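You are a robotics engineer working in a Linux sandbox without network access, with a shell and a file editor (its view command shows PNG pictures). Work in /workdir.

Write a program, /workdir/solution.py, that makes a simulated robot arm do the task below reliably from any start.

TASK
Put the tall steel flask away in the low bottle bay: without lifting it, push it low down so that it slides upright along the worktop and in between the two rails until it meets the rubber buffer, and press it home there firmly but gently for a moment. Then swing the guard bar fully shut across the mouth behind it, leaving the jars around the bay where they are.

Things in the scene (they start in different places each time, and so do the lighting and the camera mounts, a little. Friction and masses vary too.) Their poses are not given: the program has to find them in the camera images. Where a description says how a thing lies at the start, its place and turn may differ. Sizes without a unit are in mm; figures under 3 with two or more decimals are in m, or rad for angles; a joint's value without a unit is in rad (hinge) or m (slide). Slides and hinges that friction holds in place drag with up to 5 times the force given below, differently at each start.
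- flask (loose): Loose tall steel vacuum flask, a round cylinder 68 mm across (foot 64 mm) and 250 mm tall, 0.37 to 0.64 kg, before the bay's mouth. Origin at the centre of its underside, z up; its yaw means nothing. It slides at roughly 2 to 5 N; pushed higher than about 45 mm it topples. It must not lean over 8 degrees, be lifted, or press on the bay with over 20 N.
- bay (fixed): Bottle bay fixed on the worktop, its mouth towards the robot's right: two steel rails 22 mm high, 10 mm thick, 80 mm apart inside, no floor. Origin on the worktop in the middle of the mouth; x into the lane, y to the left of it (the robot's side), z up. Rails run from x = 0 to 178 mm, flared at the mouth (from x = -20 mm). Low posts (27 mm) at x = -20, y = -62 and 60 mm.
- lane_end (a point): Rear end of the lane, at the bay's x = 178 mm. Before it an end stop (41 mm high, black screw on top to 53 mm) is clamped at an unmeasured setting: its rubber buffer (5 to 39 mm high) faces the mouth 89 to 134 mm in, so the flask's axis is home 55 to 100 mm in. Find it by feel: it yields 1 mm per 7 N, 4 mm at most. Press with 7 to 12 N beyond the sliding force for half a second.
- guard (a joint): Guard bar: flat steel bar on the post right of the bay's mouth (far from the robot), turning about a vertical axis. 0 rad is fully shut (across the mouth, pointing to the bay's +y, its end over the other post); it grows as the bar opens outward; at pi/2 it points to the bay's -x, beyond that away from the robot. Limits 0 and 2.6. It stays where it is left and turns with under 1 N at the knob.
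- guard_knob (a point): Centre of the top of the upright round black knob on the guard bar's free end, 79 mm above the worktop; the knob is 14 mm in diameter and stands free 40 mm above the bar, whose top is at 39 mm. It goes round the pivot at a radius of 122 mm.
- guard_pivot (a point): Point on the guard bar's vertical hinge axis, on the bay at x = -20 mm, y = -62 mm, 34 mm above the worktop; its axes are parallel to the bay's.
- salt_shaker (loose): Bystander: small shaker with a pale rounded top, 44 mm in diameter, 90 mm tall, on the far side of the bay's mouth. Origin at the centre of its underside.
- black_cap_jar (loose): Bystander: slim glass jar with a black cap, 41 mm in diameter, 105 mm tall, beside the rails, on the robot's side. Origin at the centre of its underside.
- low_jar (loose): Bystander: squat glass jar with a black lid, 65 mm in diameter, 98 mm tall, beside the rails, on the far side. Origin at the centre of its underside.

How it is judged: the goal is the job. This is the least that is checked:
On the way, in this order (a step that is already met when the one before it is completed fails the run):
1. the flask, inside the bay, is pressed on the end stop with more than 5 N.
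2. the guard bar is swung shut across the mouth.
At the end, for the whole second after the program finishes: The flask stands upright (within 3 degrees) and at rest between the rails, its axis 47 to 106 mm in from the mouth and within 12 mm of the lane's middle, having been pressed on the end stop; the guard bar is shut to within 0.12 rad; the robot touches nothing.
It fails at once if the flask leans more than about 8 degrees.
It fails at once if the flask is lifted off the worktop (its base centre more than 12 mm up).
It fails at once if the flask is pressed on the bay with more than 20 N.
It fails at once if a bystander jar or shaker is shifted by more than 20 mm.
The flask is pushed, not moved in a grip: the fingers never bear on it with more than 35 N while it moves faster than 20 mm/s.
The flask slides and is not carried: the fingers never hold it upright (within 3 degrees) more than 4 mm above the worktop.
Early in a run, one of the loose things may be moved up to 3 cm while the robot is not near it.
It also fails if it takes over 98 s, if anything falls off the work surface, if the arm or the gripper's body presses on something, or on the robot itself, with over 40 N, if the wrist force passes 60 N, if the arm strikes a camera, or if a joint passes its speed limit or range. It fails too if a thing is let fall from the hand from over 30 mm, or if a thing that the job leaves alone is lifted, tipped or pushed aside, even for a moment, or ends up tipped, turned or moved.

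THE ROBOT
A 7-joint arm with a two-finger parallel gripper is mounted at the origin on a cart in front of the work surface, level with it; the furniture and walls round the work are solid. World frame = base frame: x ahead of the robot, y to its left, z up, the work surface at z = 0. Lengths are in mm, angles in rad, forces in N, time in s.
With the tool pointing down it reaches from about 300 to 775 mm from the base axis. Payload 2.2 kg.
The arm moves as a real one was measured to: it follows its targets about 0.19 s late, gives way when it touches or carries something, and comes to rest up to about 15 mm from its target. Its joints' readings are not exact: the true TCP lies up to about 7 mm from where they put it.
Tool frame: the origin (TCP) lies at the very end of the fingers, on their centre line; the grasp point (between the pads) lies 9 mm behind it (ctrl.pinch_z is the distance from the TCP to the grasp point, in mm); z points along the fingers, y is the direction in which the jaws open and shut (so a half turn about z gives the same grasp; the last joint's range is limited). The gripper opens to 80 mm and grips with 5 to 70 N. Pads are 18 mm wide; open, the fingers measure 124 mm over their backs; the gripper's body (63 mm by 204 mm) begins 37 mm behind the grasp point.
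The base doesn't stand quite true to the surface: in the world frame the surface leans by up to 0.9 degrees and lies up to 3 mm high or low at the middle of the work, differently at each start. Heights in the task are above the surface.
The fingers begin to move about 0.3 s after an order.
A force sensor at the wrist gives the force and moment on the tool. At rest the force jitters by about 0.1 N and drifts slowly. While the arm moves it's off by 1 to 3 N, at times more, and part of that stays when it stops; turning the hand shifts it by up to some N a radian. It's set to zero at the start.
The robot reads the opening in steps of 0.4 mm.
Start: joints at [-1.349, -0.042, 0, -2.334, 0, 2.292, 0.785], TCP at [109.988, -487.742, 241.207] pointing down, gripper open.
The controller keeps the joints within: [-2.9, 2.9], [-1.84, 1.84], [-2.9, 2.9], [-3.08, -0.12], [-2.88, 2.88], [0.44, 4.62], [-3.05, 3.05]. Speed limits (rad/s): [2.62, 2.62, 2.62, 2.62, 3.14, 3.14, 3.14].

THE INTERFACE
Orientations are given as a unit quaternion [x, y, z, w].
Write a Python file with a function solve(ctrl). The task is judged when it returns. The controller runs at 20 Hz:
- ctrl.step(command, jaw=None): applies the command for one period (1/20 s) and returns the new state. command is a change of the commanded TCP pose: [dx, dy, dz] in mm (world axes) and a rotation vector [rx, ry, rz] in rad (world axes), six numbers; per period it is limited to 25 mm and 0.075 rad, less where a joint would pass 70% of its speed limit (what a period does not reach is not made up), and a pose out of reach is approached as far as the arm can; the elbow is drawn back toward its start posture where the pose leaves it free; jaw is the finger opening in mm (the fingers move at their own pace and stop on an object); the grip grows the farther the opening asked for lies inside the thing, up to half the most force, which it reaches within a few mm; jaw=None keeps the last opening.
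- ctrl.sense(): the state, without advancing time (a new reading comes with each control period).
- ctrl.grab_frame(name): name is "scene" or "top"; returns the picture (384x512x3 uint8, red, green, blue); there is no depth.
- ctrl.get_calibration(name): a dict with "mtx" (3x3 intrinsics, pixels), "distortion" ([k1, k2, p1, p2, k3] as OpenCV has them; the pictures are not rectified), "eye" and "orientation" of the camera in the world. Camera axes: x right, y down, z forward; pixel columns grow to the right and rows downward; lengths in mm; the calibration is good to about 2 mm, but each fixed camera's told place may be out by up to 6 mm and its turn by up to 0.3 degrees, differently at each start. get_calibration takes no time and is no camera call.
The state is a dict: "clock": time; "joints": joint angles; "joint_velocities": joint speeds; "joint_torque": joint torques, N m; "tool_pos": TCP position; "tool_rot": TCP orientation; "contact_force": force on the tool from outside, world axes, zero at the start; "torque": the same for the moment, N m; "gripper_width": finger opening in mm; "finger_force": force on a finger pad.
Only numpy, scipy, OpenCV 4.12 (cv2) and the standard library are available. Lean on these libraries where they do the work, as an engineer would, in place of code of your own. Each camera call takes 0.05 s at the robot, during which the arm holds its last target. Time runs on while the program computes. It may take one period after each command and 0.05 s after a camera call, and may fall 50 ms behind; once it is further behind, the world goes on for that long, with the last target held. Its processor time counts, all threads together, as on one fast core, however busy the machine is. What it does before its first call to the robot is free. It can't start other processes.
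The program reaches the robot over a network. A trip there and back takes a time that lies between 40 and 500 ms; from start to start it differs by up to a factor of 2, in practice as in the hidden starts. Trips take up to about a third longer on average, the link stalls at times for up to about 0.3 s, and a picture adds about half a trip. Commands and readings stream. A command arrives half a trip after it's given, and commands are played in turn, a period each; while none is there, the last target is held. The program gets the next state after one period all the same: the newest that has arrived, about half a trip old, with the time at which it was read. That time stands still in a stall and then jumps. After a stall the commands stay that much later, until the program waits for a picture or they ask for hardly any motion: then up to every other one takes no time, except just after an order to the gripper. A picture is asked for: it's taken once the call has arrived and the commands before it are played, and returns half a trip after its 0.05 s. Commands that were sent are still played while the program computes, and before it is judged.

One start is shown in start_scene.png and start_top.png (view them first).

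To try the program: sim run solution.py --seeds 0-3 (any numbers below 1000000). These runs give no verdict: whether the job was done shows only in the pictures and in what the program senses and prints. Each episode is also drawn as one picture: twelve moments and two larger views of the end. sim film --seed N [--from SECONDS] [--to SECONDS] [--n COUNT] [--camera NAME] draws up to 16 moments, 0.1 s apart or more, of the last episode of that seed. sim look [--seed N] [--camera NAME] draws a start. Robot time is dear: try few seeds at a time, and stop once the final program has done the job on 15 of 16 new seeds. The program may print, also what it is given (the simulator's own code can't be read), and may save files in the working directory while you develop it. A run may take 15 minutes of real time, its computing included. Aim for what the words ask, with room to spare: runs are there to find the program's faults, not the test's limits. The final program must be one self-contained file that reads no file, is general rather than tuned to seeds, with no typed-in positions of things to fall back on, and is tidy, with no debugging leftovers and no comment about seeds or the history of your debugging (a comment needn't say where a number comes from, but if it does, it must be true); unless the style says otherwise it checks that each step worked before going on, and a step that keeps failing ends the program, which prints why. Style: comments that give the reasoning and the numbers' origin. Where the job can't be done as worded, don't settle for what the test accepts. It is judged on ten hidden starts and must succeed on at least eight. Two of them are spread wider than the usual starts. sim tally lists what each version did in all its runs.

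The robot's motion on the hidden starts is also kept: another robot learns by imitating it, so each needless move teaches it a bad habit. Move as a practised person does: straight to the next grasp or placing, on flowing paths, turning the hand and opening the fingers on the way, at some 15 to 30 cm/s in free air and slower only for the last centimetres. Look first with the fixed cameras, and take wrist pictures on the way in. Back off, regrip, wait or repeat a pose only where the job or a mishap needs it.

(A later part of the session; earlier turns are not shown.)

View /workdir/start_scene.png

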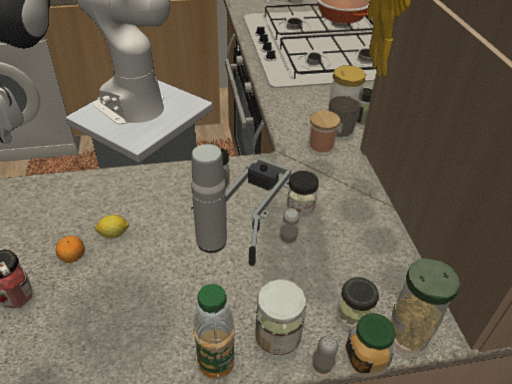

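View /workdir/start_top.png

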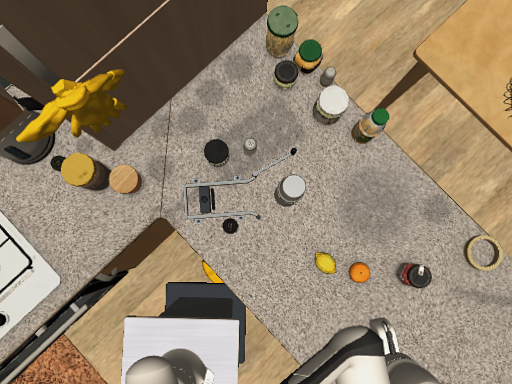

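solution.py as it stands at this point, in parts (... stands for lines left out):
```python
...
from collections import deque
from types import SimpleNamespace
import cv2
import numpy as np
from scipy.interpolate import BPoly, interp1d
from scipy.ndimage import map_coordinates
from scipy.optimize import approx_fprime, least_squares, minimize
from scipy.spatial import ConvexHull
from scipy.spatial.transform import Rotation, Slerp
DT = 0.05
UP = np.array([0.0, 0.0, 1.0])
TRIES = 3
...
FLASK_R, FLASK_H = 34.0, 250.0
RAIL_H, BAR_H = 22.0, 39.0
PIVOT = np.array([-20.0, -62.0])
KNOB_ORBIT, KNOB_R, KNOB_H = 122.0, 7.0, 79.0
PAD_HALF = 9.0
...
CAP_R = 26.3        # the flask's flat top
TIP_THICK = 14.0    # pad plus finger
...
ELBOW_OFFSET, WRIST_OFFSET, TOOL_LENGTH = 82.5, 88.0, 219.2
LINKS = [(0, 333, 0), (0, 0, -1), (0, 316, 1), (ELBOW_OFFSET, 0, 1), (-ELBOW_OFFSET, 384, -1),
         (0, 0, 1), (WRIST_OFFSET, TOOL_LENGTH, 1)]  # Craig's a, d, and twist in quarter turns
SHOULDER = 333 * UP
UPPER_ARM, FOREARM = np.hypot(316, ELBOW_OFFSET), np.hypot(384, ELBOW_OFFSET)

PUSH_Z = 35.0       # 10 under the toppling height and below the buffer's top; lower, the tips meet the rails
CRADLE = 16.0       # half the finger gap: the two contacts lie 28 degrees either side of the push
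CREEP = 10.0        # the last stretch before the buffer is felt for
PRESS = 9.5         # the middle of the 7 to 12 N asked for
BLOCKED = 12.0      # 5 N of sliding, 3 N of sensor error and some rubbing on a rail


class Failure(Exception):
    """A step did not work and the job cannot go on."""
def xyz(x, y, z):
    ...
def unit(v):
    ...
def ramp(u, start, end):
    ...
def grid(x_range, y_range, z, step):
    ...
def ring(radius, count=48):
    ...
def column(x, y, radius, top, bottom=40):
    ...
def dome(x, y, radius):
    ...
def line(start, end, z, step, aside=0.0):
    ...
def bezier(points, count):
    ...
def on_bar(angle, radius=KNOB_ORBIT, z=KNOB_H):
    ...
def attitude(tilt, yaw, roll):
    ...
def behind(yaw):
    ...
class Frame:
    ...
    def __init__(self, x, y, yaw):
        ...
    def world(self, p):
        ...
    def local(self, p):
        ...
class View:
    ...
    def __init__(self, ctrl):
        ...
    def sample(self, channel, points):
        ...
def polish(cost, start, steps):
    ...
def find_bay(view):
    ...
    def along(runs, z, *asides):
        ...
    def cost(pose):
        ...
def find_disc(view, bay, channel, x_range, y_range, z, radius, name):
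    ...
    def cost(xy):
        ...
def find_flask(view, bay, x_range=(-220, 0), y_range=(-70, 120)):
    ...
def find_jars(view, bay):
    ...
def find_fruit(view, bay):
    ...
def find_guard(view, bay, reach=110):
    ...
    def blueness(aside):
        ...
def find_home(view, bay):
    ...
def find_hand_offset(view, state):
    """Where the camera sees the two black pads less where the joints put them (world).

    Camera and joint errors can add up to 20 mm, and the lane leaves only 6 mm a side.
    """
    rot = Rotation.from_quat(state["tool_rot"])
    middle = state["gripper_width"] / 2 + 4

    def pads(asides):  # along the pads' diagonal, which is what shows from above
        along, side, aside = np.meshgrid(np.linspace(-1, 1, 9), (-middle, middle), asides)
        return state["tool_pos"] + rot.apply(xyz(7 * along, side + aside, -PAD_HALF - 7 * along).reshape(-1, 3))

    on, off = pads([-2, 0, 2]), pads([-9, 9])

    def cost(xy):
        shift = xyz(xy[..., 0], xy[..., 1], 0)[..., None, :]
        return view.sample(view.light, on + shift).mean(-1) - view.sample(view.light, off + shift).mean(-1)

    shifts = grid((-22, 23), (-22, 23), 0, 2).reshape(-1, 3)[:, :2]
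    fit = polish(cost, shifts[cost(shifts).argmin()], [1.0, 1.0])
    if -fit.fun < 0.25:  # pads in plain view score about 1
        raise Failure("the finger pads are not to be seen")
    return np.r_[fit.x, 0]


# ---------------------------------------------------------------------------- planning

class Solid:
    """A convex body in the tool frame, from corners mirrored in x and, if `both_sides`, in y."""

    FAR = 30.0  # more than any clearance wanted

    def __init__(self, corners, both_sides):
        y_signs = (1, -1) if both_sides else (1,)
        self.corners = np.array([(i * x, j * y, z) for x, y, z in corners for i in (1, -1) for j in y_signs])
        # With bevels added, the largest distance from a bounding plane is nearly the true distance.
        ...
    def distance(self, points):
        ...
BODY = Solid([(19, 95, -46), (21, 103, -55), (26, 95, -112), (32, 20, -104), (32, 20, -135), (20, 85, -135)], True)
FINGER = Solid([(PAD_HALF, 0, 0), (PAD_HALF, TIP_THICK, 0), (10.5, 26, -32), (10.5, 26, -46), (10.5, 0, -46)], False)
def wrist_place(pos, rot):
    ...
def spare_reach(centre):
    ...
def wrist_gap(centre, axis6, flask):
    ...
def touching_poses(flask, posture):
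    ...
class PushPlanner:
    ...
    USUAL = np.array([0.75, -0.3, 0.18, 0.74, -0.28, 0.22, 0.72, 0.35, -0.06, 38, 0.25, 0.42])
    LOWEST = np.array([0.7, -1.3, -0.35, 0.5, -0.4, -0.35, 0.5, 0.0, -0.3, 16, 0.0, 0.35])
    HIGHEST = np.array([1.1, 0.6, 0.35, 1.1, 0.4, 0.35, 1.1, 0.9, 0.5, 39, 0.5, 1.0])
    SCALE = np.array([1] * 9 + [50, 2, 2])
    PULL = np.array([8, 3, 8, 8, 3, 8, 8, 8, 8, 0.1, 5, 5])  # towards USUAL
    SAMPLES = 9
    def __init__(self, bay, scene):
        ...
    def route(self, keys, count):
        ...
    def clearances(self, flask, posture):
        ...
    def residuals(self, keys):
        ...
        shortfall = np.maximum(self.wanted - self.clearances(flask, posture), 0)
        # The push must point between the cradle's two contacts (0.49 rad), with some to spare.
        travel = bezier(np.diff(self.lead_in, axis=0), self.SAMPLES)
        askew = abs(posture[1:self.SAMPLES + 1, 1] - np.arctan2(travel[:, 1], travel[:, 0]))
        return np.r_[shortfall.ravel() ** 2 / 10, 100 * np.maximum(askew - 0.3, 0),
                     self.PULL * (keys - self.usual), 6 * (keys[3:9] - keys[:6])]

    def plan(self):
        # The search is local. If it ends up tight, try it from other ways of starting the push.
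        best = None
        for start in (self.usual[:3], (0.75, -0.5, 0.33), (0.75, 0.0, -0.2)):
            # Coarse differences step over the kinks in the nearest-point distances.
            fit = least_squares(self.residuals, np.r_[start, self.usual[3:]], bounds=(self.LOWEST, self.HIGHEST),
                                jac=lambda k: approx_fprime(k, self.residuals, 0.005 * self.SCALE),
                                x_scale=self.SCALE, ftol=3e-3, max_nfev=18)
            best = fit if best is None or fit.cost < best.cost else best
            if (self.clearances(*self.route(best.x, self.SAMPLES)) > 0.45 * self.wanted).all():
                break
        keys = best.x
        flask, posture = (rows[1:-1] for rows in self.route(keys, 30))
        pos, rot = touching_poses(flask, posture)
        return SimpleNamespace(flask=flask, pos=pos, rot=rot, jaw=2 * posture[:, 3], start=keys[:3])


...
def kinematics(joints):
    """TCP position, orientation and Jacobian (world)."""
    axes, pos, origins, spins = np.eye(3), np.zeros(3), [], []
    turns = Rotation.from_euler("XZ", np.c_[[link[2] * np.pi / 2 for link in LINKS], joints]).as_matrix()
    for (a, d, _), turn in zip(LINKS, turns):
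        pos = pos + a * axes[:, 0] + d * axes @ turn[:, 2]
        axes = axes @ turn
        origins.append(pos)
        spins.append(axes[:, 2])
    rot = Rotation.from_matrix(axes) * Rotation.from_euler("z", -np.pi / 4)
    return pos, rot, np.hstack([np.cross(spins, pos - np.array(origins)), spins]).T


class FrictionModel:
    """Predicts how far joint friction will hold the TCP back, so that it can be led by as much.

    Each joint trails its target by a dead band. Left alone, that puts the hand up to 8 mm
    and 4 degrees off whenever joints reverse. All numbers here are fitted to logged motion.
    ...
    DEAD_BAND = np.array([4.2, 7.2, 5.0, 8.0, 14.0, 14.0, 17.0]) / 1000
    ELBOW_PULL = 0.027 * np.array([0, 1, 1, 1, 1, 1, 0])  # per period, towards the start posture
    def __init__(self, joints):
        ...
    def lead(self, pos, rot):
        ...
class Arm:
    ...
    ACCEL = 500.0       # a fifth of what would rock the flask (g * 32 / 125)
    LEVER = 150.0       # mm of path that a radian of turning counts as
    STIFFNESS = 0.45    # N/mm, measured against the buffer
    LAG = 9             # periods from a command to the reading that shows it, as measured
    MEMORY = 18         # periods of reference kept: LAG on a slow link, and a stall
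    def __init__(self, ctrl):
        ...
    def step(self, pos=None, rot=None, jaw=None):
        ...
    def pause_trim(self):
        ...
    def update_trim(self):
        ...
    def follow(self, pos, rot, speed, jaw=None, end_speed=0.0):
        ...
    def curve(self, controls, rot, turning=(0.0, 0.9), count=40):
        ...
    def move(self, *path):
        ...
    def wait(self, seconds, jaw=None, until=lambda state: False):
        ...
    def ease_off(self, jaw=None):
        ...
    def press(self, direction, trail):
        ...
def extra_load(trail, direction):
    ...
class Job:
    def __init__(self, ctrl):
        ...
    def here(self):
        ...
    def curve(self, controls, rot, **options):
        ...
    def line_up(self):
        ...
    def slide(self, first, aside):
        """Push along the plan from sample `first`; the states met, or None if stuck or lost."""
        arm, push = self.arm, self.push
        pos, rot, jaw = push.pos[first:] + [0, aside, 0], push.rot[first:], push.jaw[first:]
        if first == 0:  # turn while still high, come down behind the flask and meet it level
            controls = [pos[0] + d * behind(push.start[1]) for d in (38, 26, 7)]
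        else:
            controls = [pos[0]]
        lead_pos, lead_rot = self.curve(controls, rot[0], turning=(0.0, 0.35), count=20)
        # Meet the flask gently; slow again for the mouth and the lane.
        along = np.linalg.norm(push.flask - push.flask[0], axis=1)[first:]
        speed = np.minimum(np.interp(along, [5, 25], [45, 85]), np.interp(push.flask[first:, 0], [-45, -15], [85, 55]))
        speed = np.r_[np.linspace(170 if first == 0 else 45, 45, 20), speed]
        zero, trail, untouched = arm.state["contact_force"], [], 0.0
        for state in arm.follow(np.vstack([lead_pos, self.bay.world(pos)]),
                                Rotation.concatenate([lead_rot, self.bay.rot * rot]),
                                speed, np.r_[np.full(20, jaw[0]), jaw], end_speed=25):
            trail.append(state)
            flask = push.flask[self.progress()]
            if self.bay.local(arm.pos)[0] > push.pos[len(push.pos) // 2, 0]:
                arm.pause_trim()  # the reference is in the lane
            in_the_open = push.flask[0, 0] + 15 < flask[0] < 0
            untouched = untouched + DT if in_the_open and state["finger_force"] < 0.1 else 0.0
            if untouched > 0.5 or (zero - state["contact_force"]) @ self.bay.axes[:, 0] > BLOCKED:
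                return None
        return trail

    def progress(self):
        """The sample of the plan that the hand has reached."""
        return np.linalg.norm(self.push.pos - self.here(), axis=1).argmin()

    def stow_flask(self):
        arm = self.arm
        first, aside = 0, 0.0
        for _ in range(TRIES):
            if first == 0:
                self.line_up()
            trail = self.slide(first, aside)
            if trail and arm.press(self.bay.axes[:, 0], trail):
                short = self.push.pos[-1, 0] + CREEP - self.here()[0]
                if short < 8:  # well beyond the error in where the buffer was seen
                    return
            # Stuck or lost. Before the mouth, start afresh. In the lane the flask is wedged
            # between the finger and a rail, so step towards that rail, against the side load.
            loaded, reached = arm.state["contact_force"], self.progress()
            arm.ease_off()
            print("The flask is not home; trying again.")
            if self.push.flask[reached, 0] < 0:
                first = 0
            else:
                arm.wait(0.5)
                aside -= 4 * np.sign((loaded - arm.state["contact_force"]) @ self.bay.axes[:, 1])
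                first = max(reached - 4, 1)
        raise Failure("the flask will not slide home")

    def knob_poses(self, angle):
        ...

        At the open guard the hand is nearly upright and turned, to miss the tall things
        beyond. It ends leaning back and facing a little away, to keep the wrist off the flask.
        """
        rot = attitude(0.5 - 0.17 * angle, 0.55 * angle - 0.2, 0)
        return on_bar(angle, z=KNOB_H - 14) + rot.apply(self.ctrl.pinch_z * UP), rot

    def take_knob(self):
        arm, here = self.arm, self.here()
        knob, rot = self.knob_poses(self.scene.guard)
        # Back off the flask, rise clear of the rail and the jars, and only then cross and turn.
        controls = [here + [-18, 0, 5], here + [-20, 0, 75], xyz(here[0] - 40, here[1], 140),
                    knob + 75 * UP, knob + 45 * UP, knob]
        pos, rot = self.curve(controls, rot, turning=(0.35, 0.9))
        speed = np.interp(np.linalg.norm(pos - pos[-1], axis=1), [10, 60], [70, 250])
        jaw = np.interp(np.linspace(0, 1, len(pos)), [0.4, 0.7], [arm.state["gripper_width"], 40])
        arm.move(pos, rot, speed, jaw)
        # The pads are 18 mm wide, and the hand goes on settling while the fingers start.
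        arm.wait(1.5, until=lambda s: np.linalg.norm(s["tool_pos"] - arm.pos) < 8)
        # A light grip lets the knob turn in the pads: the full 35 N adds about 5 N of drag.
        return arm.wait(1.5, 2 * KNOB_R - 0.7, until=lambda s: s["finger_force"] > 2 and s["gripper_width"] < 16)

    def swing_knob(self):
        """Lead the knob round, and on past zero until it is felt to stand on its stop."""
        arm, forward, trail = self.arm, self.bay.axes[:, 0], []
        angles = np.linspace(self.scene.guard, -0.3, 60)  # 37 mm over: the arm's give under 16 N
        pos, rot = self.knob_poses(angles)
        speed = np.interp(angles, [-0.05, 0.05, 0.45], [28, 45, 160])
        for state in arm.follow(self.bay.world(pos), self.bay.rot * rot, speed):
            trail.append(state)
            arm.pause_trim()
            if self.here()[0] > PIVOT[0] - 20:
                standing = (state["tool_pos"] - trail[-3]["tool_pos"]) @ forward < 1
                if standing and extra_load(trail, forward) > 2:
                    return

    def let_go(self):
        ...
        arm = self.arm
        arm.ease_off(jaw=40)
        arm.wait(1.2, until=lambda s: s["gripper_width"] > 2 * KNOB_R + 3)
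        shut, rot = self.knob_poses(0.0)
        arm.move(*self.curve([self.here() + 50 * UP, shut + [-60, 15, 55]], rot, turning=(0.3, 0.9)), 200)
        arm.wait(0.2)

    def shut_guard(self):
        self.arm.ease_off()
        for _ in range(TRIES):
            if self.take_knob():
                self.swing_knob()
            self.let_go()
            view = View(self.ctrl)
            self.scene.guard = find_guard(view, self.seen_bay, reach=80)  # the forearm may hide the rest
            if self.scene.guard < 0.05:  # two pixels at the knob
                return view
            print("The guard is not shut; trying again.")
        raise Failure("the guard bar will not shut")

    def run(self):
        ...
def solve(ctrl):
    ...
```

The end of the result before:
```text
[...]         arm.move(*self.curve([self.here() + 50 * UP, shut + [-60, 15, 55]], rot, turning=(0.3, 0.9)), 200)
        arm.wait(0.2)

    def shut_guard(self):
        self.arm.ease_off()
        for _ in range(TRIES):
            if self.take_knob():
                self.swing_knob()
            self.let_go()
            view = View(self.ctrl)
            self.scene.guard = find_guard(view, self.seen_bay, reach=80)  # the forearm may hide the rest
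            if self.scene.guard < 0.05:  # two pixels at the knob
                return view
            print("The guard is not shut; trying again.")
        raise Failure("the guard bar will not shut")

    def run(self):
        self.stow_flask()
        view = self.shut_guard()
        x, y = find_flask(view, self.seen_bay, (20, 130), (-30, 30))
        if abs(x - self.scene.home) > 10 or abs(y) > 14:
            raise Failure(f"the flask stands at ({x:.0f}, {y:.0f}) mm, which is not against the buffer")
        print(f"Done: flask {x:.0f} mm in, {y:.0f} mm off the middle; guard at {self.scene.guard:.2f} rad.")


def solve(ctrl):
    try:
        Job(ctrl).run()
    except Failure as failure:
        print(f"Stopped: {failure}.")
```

```bash
cd /workdir; python3 - <<'E'
s=open('solution.py').read()
def R(a,b):
    global s
    assert s.count(a)==1,(s.count(a),a); s=s.replace(a,b)
R("if self.here()[0] > PIVOT[0] - 20:","if len(trail) > arm.LAG and self.here()[0] > PIVOT[0] - 20:")
R("if short < 8:  # well beyond the error in where the buffer was seen","if short < 4:  # a true press ends some 5 mm past the planned place, not short of it")
R("untouched > 0.5 or","untouched > 0.7 or")
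R("            in_the_open =","            # No touch for longer than a stall of the link means the flask has left the cradle.\n            in_the_open =")
R("the full 35 N adds about 5 N of drag.","the full 35 N about doubles the drag.")
R("All numbers here are fitted to logged motion.","The constants are fitted to logged motion.")
R("# more than any clearance wanted","# more than any clearance wanted of the gripper")
R("        return trail\n","        return trail\n")
R('''    def stow_flask(self):
''','''    def stow_flask(self):
        """Slide the flask in and press it home, checking by the hand's place that it was the buffer."""
''')
R('''    def take_knob(self):
''','''    def take_knob(self):
        """Go over to the knob and close on it; True if it is between the pads."""
''')
R('''    def shut_guard(self):
''','''    def shut_guard(self):
        """Shut the guard and return the picture that confirms it."""
''')
R('''    def plan(self):
''','''    def plan(self):
        """The push as dense samples of flask place, TCP pose and jaw opening."""
''')
R("CREEP = 10.0        # the last stretch before the buffer is felt for","CREEP = 10.0        # the buffer is felt for from this far before where it was seen")
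open('solution.py','w').write(s)
E
sed -n 334,530p solution.py; sim run solution.py --seeds 5000-5007 | grep -v "drawn\|printed"; sim tally | tail -2
```

```text
# The gripper's outline, read off camera pictures; a finger's y starts at its pad.
BODY = Solid([(19, 95, -46), (21, 103, -55), (26, 95, -112), (32, 20, -104), (32, 20, -135), (20, 85, -135)], True)
FINGER = Solid([(PAD_HALF, 0, 0), (PAD_HALF, TIP_THICK, 0), (10.5, 26, -32), (10.5, 26, -46), (10.5, 0, -46)], False)


def wrist_place(pos, rot):
    """Centre (from the shoulder) and axis of joint 6 for world TCP poses.

    The elbow's swivel is a constant fitted to logged pushes; it is good to about 5 mm.
    """
    swivel = -0.13
    tool = rot.apply(UP)
    joint7 = pos - TOOL_LENGTH * tool - SHOULDER
    centre = joint7 - WRIST_OFFSET * unit(joint7 * [1, 1, 0])
    for _ in range(2):  # the wrist's place and the forearm's direction depend on each other
        reach = np.linalg.norm(centre, axis=-1, keepdims=True)
        out, side = centre / reach, unit(np.cross(UP, centre))
        dip = np.arccos(np.clip((reach ** 2 + FOREARM ** 2 - UPPER_ARM ** 2) / (2 * reach * FOREARM), -1, 1))
        dip += np.arcsin(ELBOW_OFFSET / FOREARM)
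        axis5 = out * np.cos(dip) - np.sin(dip) * (np.cross(out, side) * np.cos(swivel) + side * np.sin(swivel))
        axis6 = unit(np.cross(axis5, tool))
        centre = joint7 - WRIST_OFFSET * np.cross(tool, axis6)
    return centre, axis6


def spare_reach(centre):
    return UPPER_ARM + FOREARM - np.linalg.norm(centre, axis=-1)


def wrist_gap(centre, axis6, flask):
    """Clearance between the flask (world) and the housing round joint 6.

    That housing, in the pictures a capsule of 52 mm radius, juts forward at the height
    of the flask's top. It is why the hand leans back by about 42 degrees.
    """
    core = SHOULDER + centre + np.linspace(0, 84, 7)[:, None, None] * axis6 - flask
    beside = np.maximum(np.linalg.norm(core[..., :2], axis=-1) - (CAP_R + 2), 0)
    return np.hypot(beside, np.maximum(core[..., 2] - FLASK_H, 0)).min(0) - 52


def touching_poses(flask, posture):
    """TCP poses at which the fingertips' upper edges touch the flask at PUSH_Z.

    A posture is tilt, yaw, roll, half the finger gap, and `single`: at 0 the flask sits
    between the tips, at 1 the far tip's leading corner is straight behind it in the lane.
    """
    tilt, yaw, roll, half_gap, single = posture.T
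    lean = attitude(tilt, 0, roll).as_matrix()
    edge = half_gap[:, None] + np.linspace(0, TIP_THICK, 8)
    tips = xyz(-PAD_HALF, np.hstack([-edge, edge]), 0) @ lean.transpose(0, 2, 1)
    # The tip's inner corner leads at negative yaw, its outer corner at positive yaw.
    aside = half_gap + TIP_THICK * ramp(yaw, -0.2, 0.2) + FLASK_R * np.sin(yaw)
    y = single * aside + PAD_HALF * lean[:, 1, 0]
    chord = FLASK_R ** 2 - (tips[..., 1] + y[:, None]) ** 2
    x = -np.where(chord > 0, tips[..., 0] + np.sqrt(abs(chord)), -np.inf).max(1)
    far, near = tips[:, 0, 2], tips[:, 8, 2]
    z = PUSH_Z - far - (1 - single) * (near - far) / 2
    pos = Rotation.from_euler("z", yaw[:, None]).apply(xyz(x, y, z)) + xyz(*flask.T, 0)
    return pos, attitude(tilt, yaw, roll)


class PushPlanner:
    """Chooses how to hold the hand along the push so that it clears all that was seen."""

    # The keys: tilt, yaw and roll at the start, at the mouth and at home; the last half gap;
    # and the shares of the lane at which the swing begins and the jaws have opened.
    # USUAL is about what the search gives for a middling layout, with home 78 mm in.
    USUAL = np.array([0.75, -0.3, 0.18, 0.74, -0.28, 0.22, 0.72, 0.35, -0.06, 38, 0.25, 0.42])
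    LOWEST = np.array([0.7, -1.3, -0.35, 0.5, -0.4, -0.35, 0.5, 0.0, -0.3, 16, 0.0, 0.35])
    HIGHEST = np.array([1.1, 0.6, 0.35, 1.1, 0.4, 0.35, 1.1, 0.9, 0.5, 39, 0.5, 1.0])
    SCALE = np.array([1] * 9 + [50, 2, 2])
    PULL = np.array([8, 3, 8, 8, 3, 8, 8, 8, 8, 0.1, 5, 5])  # towards USUAL
    SAMPLES = 9

    def __init__(self, bay, scene):
        self.bay, self.home = bay, scene.home
        self.usual = self.USUAL.copy()
        self.usual[7] += 0.007 * (self.home - 78)  # the deeper home is, the farther the hand must swing
        # A parabola that arrives at the mouth along the lane.
        self.lead_in = np.array([scene.flask, (max(-35, scene.flask[0] / 2), 0), (0, 0)])
        knob = on_bar(scene.guard)[:2]
        rails = [line((0, y), (100, y), RAIL_H, 7) for y in (-40, 40, 50)]
        rails += [line((0, 40), (-20, 52), RAIL_H, 7), column(-20, 60, 6, 27, 10),
                  column(*PIVOT, 8, BAR_H + 1, 20)]
        # Each obstacle with the clearance wanted: most for what must not be nudged.
        obstacles = [(column(*jar), 18) for jar in scene.jars]
        obstacles += [(dome(*fruit), 18) for fruit in scene.fruit]
        obstacles += [(column(*knob, KNOB_R, KNOB_H), 18), (line(PIVOT, knob, BAR_H, 7), 12),
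                      (np.vstack(rails), 12)]
        self.points = np.vstack([points for points, _ in obstacles])
        self.firsts = np.cumsum([0] + [len(points) for points, _ in obstacles[:-1]])
        self.wanted = np.array([gap for _, gap in obstacles] + [18, 24, 16, 30])  # body, wrist, worktop, reach
        wall = column(0, 0, FLASK_R, 110, 50)
        self.flask_back = wall[wall[:, 0] < 15]

    def route(self, keys, count):
        """Flask places and hand postures. The first and last are only checked for clearance:
        the hand coming down 28 mm short of the flask, and pressing, which takes it up to
        8 mm past home. Let out of the cradle, the flask drifts about 4 mm towards the near rail.

        The jaws open before the hand swings, so that the near finger crosses its rail
        while the roll still holds it high.
        """
        start, mouth, end = keys[:9].reshape(3, 3)
        last_gap, swing_from, open_by = keys[9:]
        u = np.linspace(0, 1, count)[:, None]
        v = np.vstack([u[1:], [1]])
        flask = np.vstack([self.lead_in[0] + 28 * behind(start[1])[:2], bezier(self.lead_in, count),
                           u[1:] * (self.home - CREEP, 4), (self.home + 8, 4)])
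        cradled = np.c_[start + (mouth - start) * u, np.tile([CRADLE, 0], (count, 1))]
        single = np.c_[mouth + (end - mouth) * ramp(v, swing_from, 1),
                       CRADLE + (last_gap - CRADLE) * ramp(v, 0, open_by), ramp(v, 0, 0.2)]
        return flask, np.vstack([cradled[0], cradled, single])

    def clearances(self, flask, posture):
        """For each sample of the route, the gaps in the order of self.wanted."""
        pos, rot = touching_poses(flask, posture)
        axes, foot = rot.as_matrix(), xyz(*flask.T, 0)

        p = (self.points - pos[:, None]) @ axes
        body = BODY.distance(p)
        p[..., 1] = abs(p[..., 1]) - posture[:, 3:4]  # folds both fingers onto one
        gaps = np.minimum.reduceat(np.minimum(body, FINGER.distance(p)), self.firsts, axis=1)
        tip_drop = PAD_HALF * abs(axes[:, 2, 0]) + (posture[:, 3] + TIP_THICK) * abs(axes[:, 2, 1])
        wrist, axis6 = wrist_place(self.bay.world(pos), self.bay.rot * rot)
        return np.c_[gaps,
                     BODY.distance((self.flask_back + (foot - pos)[:, None]) @ axes).min(1),
                     wrist_gap(wrist, axis6, self.bay.world(foot)),
                     pos[:, 2] + np.minimum((axes[:, 2] @ BODY.corners.T).min(1), -tip_drop),
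                     spare_reach(wrist)]

    def residuals(self, keys):
        flask, posture = self.route(keys, self.SAMPLES)
        shortfall = np.maximum(self.wanted - self.clearances(flask, posture), 0)
        # The push must point between the cradle's two contacts (0.49 rad), with some to spare.
        travel = bezier(np.diff(self.lead_in, axis=0), self.SAMPLES)
        askew = abs(posture[1:self.SAMPLES + 1, 1] - np.arctan2(travel[:, 1], travel[:, 0]))
        return np.r_[shortfall.ravel() ** 2 / 10, 100 * np.maximum(askew - 0.3, 0),
                     self.PULL * (keys - self.usual), 6 * (keys[3:9] - keys[:6])]

    def plan(self):
        """The push as dense samples of flask place, TCP pose and jaw opening."""
        # The search is local. If it ends up tight, try it from other ways of starting the push.
        best = None
        for start in (self.usual[:3], (0.75, -0.5, 0.33), (0.75, 0.0, -0.2)):
            # Coarse differences step over the kinks in the nearest-point distances.
            fit = least_squares(self.residuals, np.r_[start, self.usual[3:]], bounds=(self.LOWEST, self.HIGHEST),
                                jac=lambda k: approx_fprime(k, self.residuals, 0.005 * self.SCALE),
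                                x_scale=self.SCALE, ftol=3e-3, max_nfev=18)
            best = fit if best is None or fit.cost < best.cost else best
            if (self.clearances(*self.route(best.x, self.SAMPLES)) > 0.45 * self.wanted).all():
                break
        keys = best.x
        flask, posture = (rows[1:-1] for rows in self.route(keys, 30))
        pos, rot = touching_poses(flask, posture)
        return SimpleNamespace(flask=flask, pos=pos, rot=rot, jaw=2 * posture[:, 3], start=keys[:3])


# ------------------------------------------------------------------------------ motion

def kinematics(joints):
    """TCP position, orientation and Jacobian (world)."""
    axes, pos, origins, spins = np.eye(3), np.zeros(3), [], []
    turns = Rotation.from_euler("XZ", np.c_[[link[2] * np.pi / 2 for link in LINKS], joints]).as_matrix()
    for (a, d, _), turn in zip(LINKS, turns):
        pos = pos + a * axes[:, 0] + d * axes @ turn[:, 2]
        axes = axes @ turn
        origins.append(pos)
        spins.append(axes[:, 2])
    rot = Rotation.from_matrix(axes) * Rotation.from_euler("z", -np.pi / 4)
    return pos, rot, np.hstack([np.cross(spins, pos - np.array(origins)), spins]).T


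class FrictionModel:
    """Predicts how far joint friction will hold the TCP back, so that it can be led by as much.

    Each joint trails its target by a dead band. Left alone, that puts the hand up to 8 mm
    and 4 degrees off whenever joints reverse. The constants are fitted to logged motion.
    """

    DEAD_BAND = np.array([4.2, 7.2, 5.0, 8.0, 14.0, 14.0, 17.0]) / 1000
    ELBOW_PULL = 0.027 * np.array([0, 1, 1, 1, 1, 1, 0])  # per period, towards the start posture

    def __init__(self, joints):
        self.home = self.joints = np.array(joints)
        self.direction = np.zeros(7)

    def lead(self, pos, rot):
        now_pos, now_rot, jacobian = kinematics(self.joints)
        pull = self.ELBOW_PULL * (self.home - self.joints)
        twist = np.r_[pos - now_pos, (rot * now_rot.inv()).as_rotvec()]
        change = np.clip(pull + np.linalg.pinv(jacobian) @ (twist - jacobian @ pull), -0.1, 0.1)
        self.joints = self.joints + change
        # A reversal counts after 2 mrad and takes at least four periods, to keep commands smooth.
        self.direction = np.clip(self.direction + np.clip(change / 0.001, -0.5, 0.5), -1, 1)
        return jacobian @ (self.DEAD_BAND * self.direction)

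seed 5000: ran (20.28 s, 0.23 s of it while the program computed)
  peaks (forces smoothed over 0.04 s; joint_speed as a share of its limit): {'wrist_N': 10.92, 'joint_speed': 0.29}
    Done: flask 80 mm in, 3 mm off the middle; guard at 0.00 rad.
seed 5001: ran (19.62 s, 0.23 s of it while the program computed)
  peaks (forces smoothed over 0.04 s; joint_speed as a share of its limit): {'wrist_N': 10.04, 'joint_speed': 0.27}
    Done: flask 71 mm in, 4 mm off the middle; guard at -0.00 rad.
seed 5002: ran (20.13 s, 0.4 s of it while the program computed)
  peaks (forces smoothed over 0.04 s; joint_speed as a share of its limit): {'wrist_N': 10.31, 'joint_speed': 0.32}
    Done: flask 87 mm in, 5 mm off the middle; guard at 0.01 rad.
seed 5003: ran (20.42 s, 0.2 s of it while the program computed)
  peaks (forces smoothed over 0.04 s; joint_speed as a share of its limit): {'wrist_N': 10.51, 'joint_speed': 0.29}
    Done: flask 69 mm in, 2 mm off the middle; guard at 0.01 rad.
seed 5004: ran (21.54 s, 0.6 s of it while the program computed)
  peaks (forces smoothed over 0.04 s; joint_speed as a share of its limit): {'wrist_N': 9.92, 'joint_speed': 0.28}
    Done: flask 99 mm in, 1 mm off the middle; guard at -0.01 rad.
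seed 5005: ran (20.81 s, 0.29 s of it while the program computed)
  peaks (forces smoothed over 0.04 s; joint_speed as a share of its limit): {'wrist_N': 10.12, 'joint_speed': 0.28}
    Done: flask 98 mm in, -1 mm off the middle; guard at 0.01 rad.
seed 5006: ran (19.71 s, 0.23 s of it while the program computed)
  peaks (forces smoothed over 0.04 s; joint_speed as a share of its limit): {'wrist_N': 10.06, 'joint_speed': 0.28}
    Done: flask 70 mm in, 7 mm off the middle; guard at 0.00 rad.
seed 5007: ran (21.49 s, 0.28 s of it while the program computed)
  peaks (forces smoothed over 0.04 s; joint_speed as a share of its limit): {'wrist_N': 10.8, 'joint_speed': 0.42}
    Done: flask 94 mm in, 4 mm off the middle; guard at -0.01 rad.
8 run
version 13, dev.py: 1 runs, on seeds 1023; peak wrist force 10 N, highest fall 0 mm, largest shift of a thing to be left alone 0 mm
version 14, solution.py as it stands: 8 runs, on seeds 5000-5007; peak wrist force 11 N, highest fall 0 mm, largest shift of a thing to be left alone 0 mm
```

```bash
cd /workdir; sim run solution.py --seeds 5008-5015 | grep -v "drawn\|printed"; sim tally | tail -3; ls pics | grep 50
```

```text
seed 5008: ran (20.59 s, 1.3 s of it while the program computed)
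  peaks (forces smoothed over 0.04 s; joint_speed as a share of its limit): {'wrist_N': 10.75, 'joint_speed': 0.34}
    Done: flask 57 mm in, 9 mm off the middle; guard at -0.00 rad.
seed 5009: ran (20.47 s, 0.28 s of it while the program computed)
  peaks (forces smoothed over 0.04 s; joint_speed as a share of its limit): {'wrist_N': 10.4, 'joint_speed': 0.31}
    Done: flask 102 mm in, 5 mm off the middle; guard at -0.01 rad.
seed 5010: ran (20.78 s, 0.38 s of it while the program computed)
  peaks (forces smoothed over 0.04 s; joint_speed as a share of its limit): {'wrist_N': 10.3, 'joint_speed': 0.34}
    Done: flask 100 mm in, 2 mm off the middle; guard at -0.01 rad.
seed 5011: ran (19.7 s, 0.32 s of it while the program computed)
  peaks (forces smoothed over 0.04 s; joint_speed as a share of its limit): {'wrist_N': 10.38, 'joint_speed': 0.29}
    Done: flask 81 mm in, 4 mm off the middle; guard at 0.01 rad.
seed 5012: ran (20.25 s, 0.28 s of it while the program computed)
  peaks (forces smoothed over 0.04 s; joint_speed as a share of its limit): {'wrist_N': 11.47, 'joint_speed': 0.31}
    Done: flask 57 mm in, 8 mm off the middle; guard at 0.00 rad.
seed 5013: ran (20.89 s, 0.38 s of it while the program computed)
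  peaks (forces smoothed over 0.04 s; joint_speed as a share of its limit): {'wrist_N': 10.16, 'joint_speed': 0.28}
    Done: flask 92 mm in, 7 mm off the middle; guard at 0.01 rad.
seed 5014: ran (20.76 s, 0.4 s of it while the program computed)
  peaks (forces smoothed over 0.04 s; joint_speed as a share of its limit): {'wrist_N': 10.08, 'joint_speed': 0.28}
    Done: flask 95 mm in, -0 mm off the middle; guard at 0.00 rad.
seed 5015: ran (20.62 s, 0.26 s of it while the program computed)
  peaks (forces smoothed over 0.04 s; joint_speed as a share of its limit): {'wrist_N': 10.11, 'joint_speed': 0.4}
    Done: flask 82 mm in, 8 mm off the middle; guard at 0.01 rad.
8 run
version 12, dev.py: 3 runs, on seeds 6,21,1023; peak wrist force 10 N, highest fall 0 mm, largest shift of a thing to be left alone 0 mm
version 13, dev.py: 1 runs, on seeds 1023; peak wrist force 10 N, highest fall 0 mm, largest shift of a thing to be left alone 0 mm
version 14, solution.py as it stands: 16 runs, on seeds 5000-5015; peak wrist force 12 N, highest fall 0 mm, largest shift of a thing to be left alone 0 mm
film_48_5000.png
film_48_5001.png
film_48_5002.png
film_48_5003.png
film_48_5004.png
film_48_5005.png
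film_48_5006.png
film_48_5007.png
film_56_5008.png
film_56_5009.png
film_56_5010.png
film_56_5011.png
film_56_5012.png
film_56_5013.png
film_56_5014.png
film_56_5015.png
```

View /workdir/pics/film_56_5008.png

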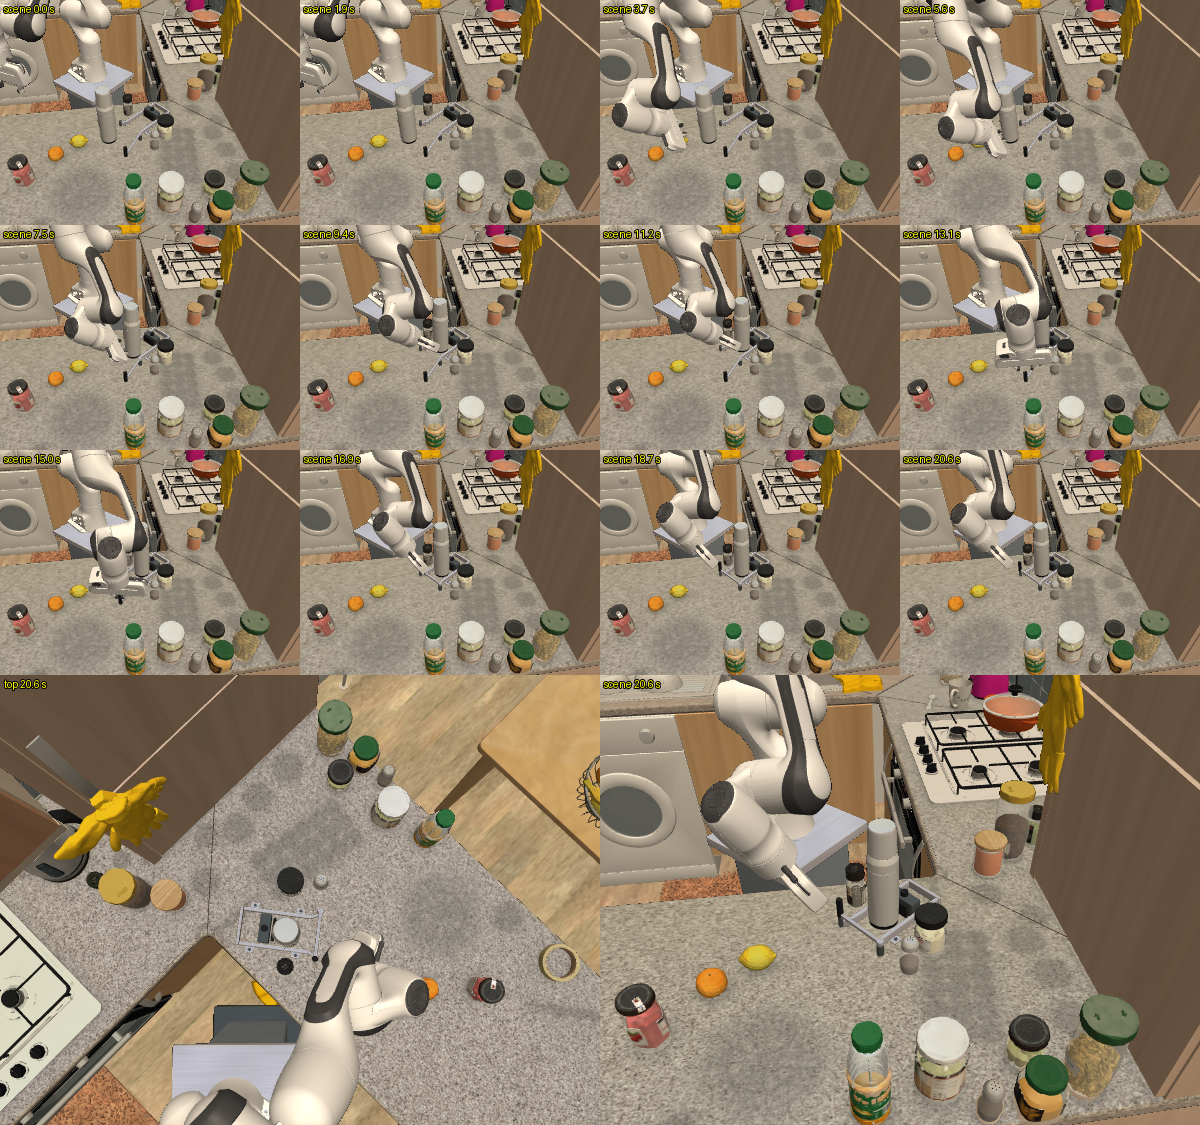

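```bash
cd /workdir; python3 -c "
import cv2,glob,numpy as np
T=[]
for f in sorted(glob.glob('pics/film_*_50[01]?.png'),key=lambda f:f[-8:]):
    im=cv2.imread(f); a=im[840:1020,200:400]; b=im[790:1010,780:1000]
    t=np.hstack([cv2.resize(a,(244,220)),b]); cv2.putText(t,f[-8:-4],(4,16),0,.6,(0,255,255),2); T.append(t)
print(len(T))
cv2.imwrite('ends.png',np.vstack([np.hstack(T[i:i+4]) for i in range(0,16,4)]))"; grep -n -i "seed\|debug\|open(" solution.py
```

View /workdir/ends.png

```text
16
```

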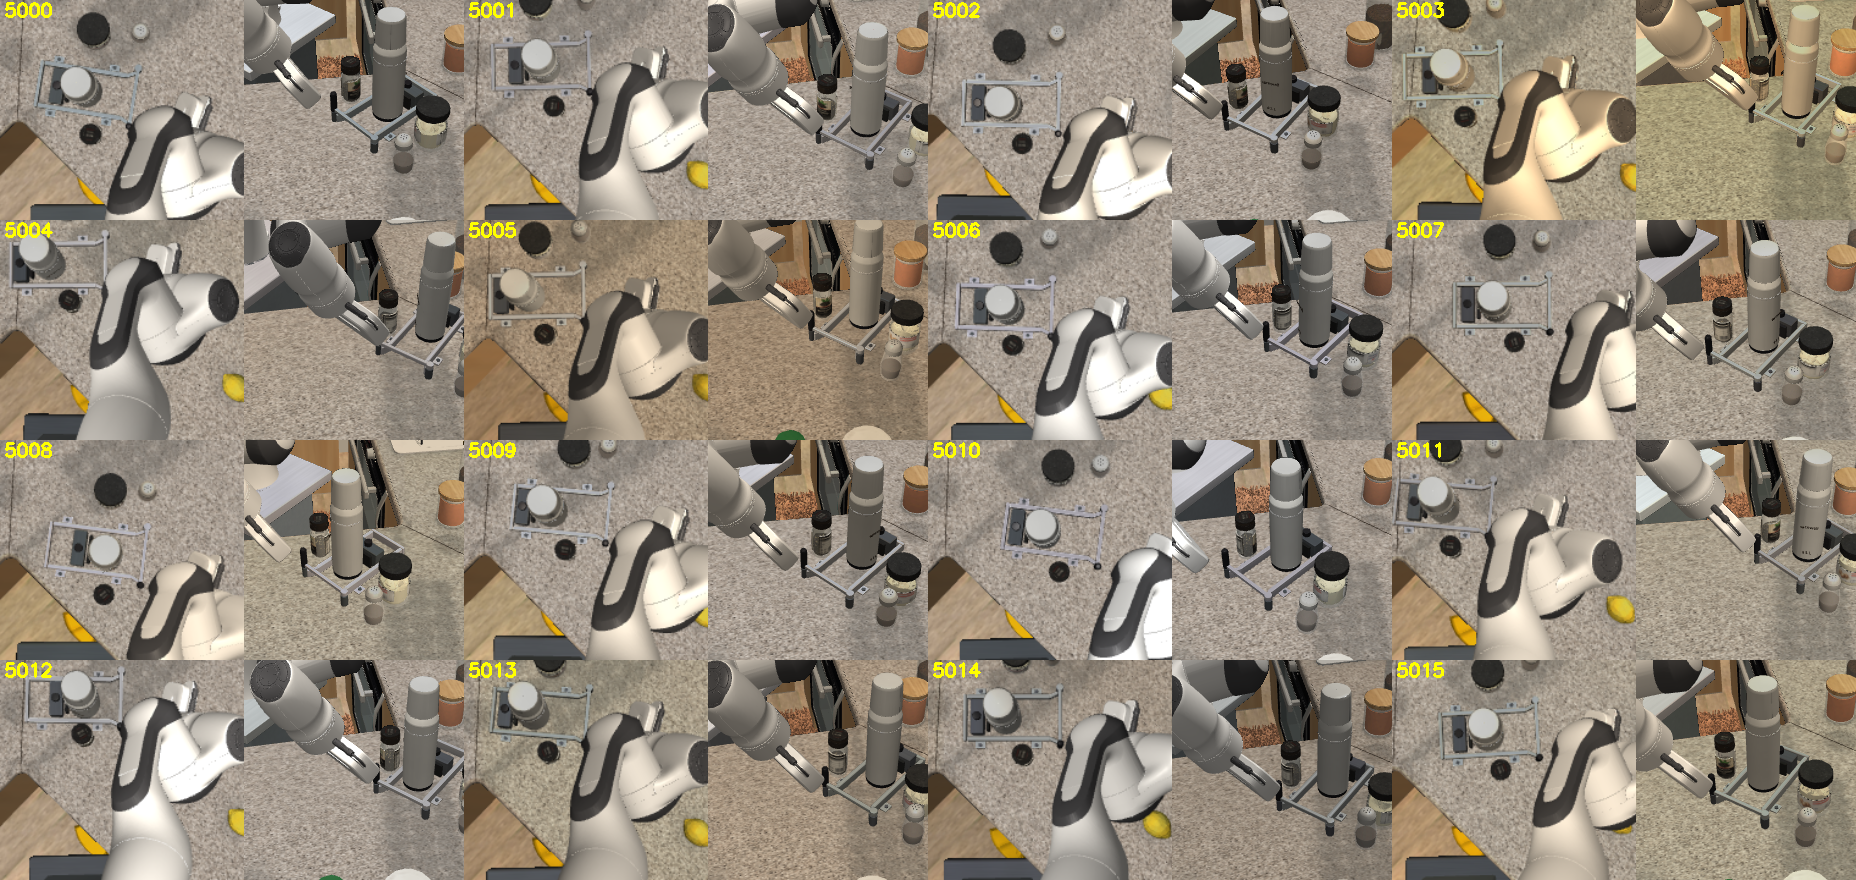

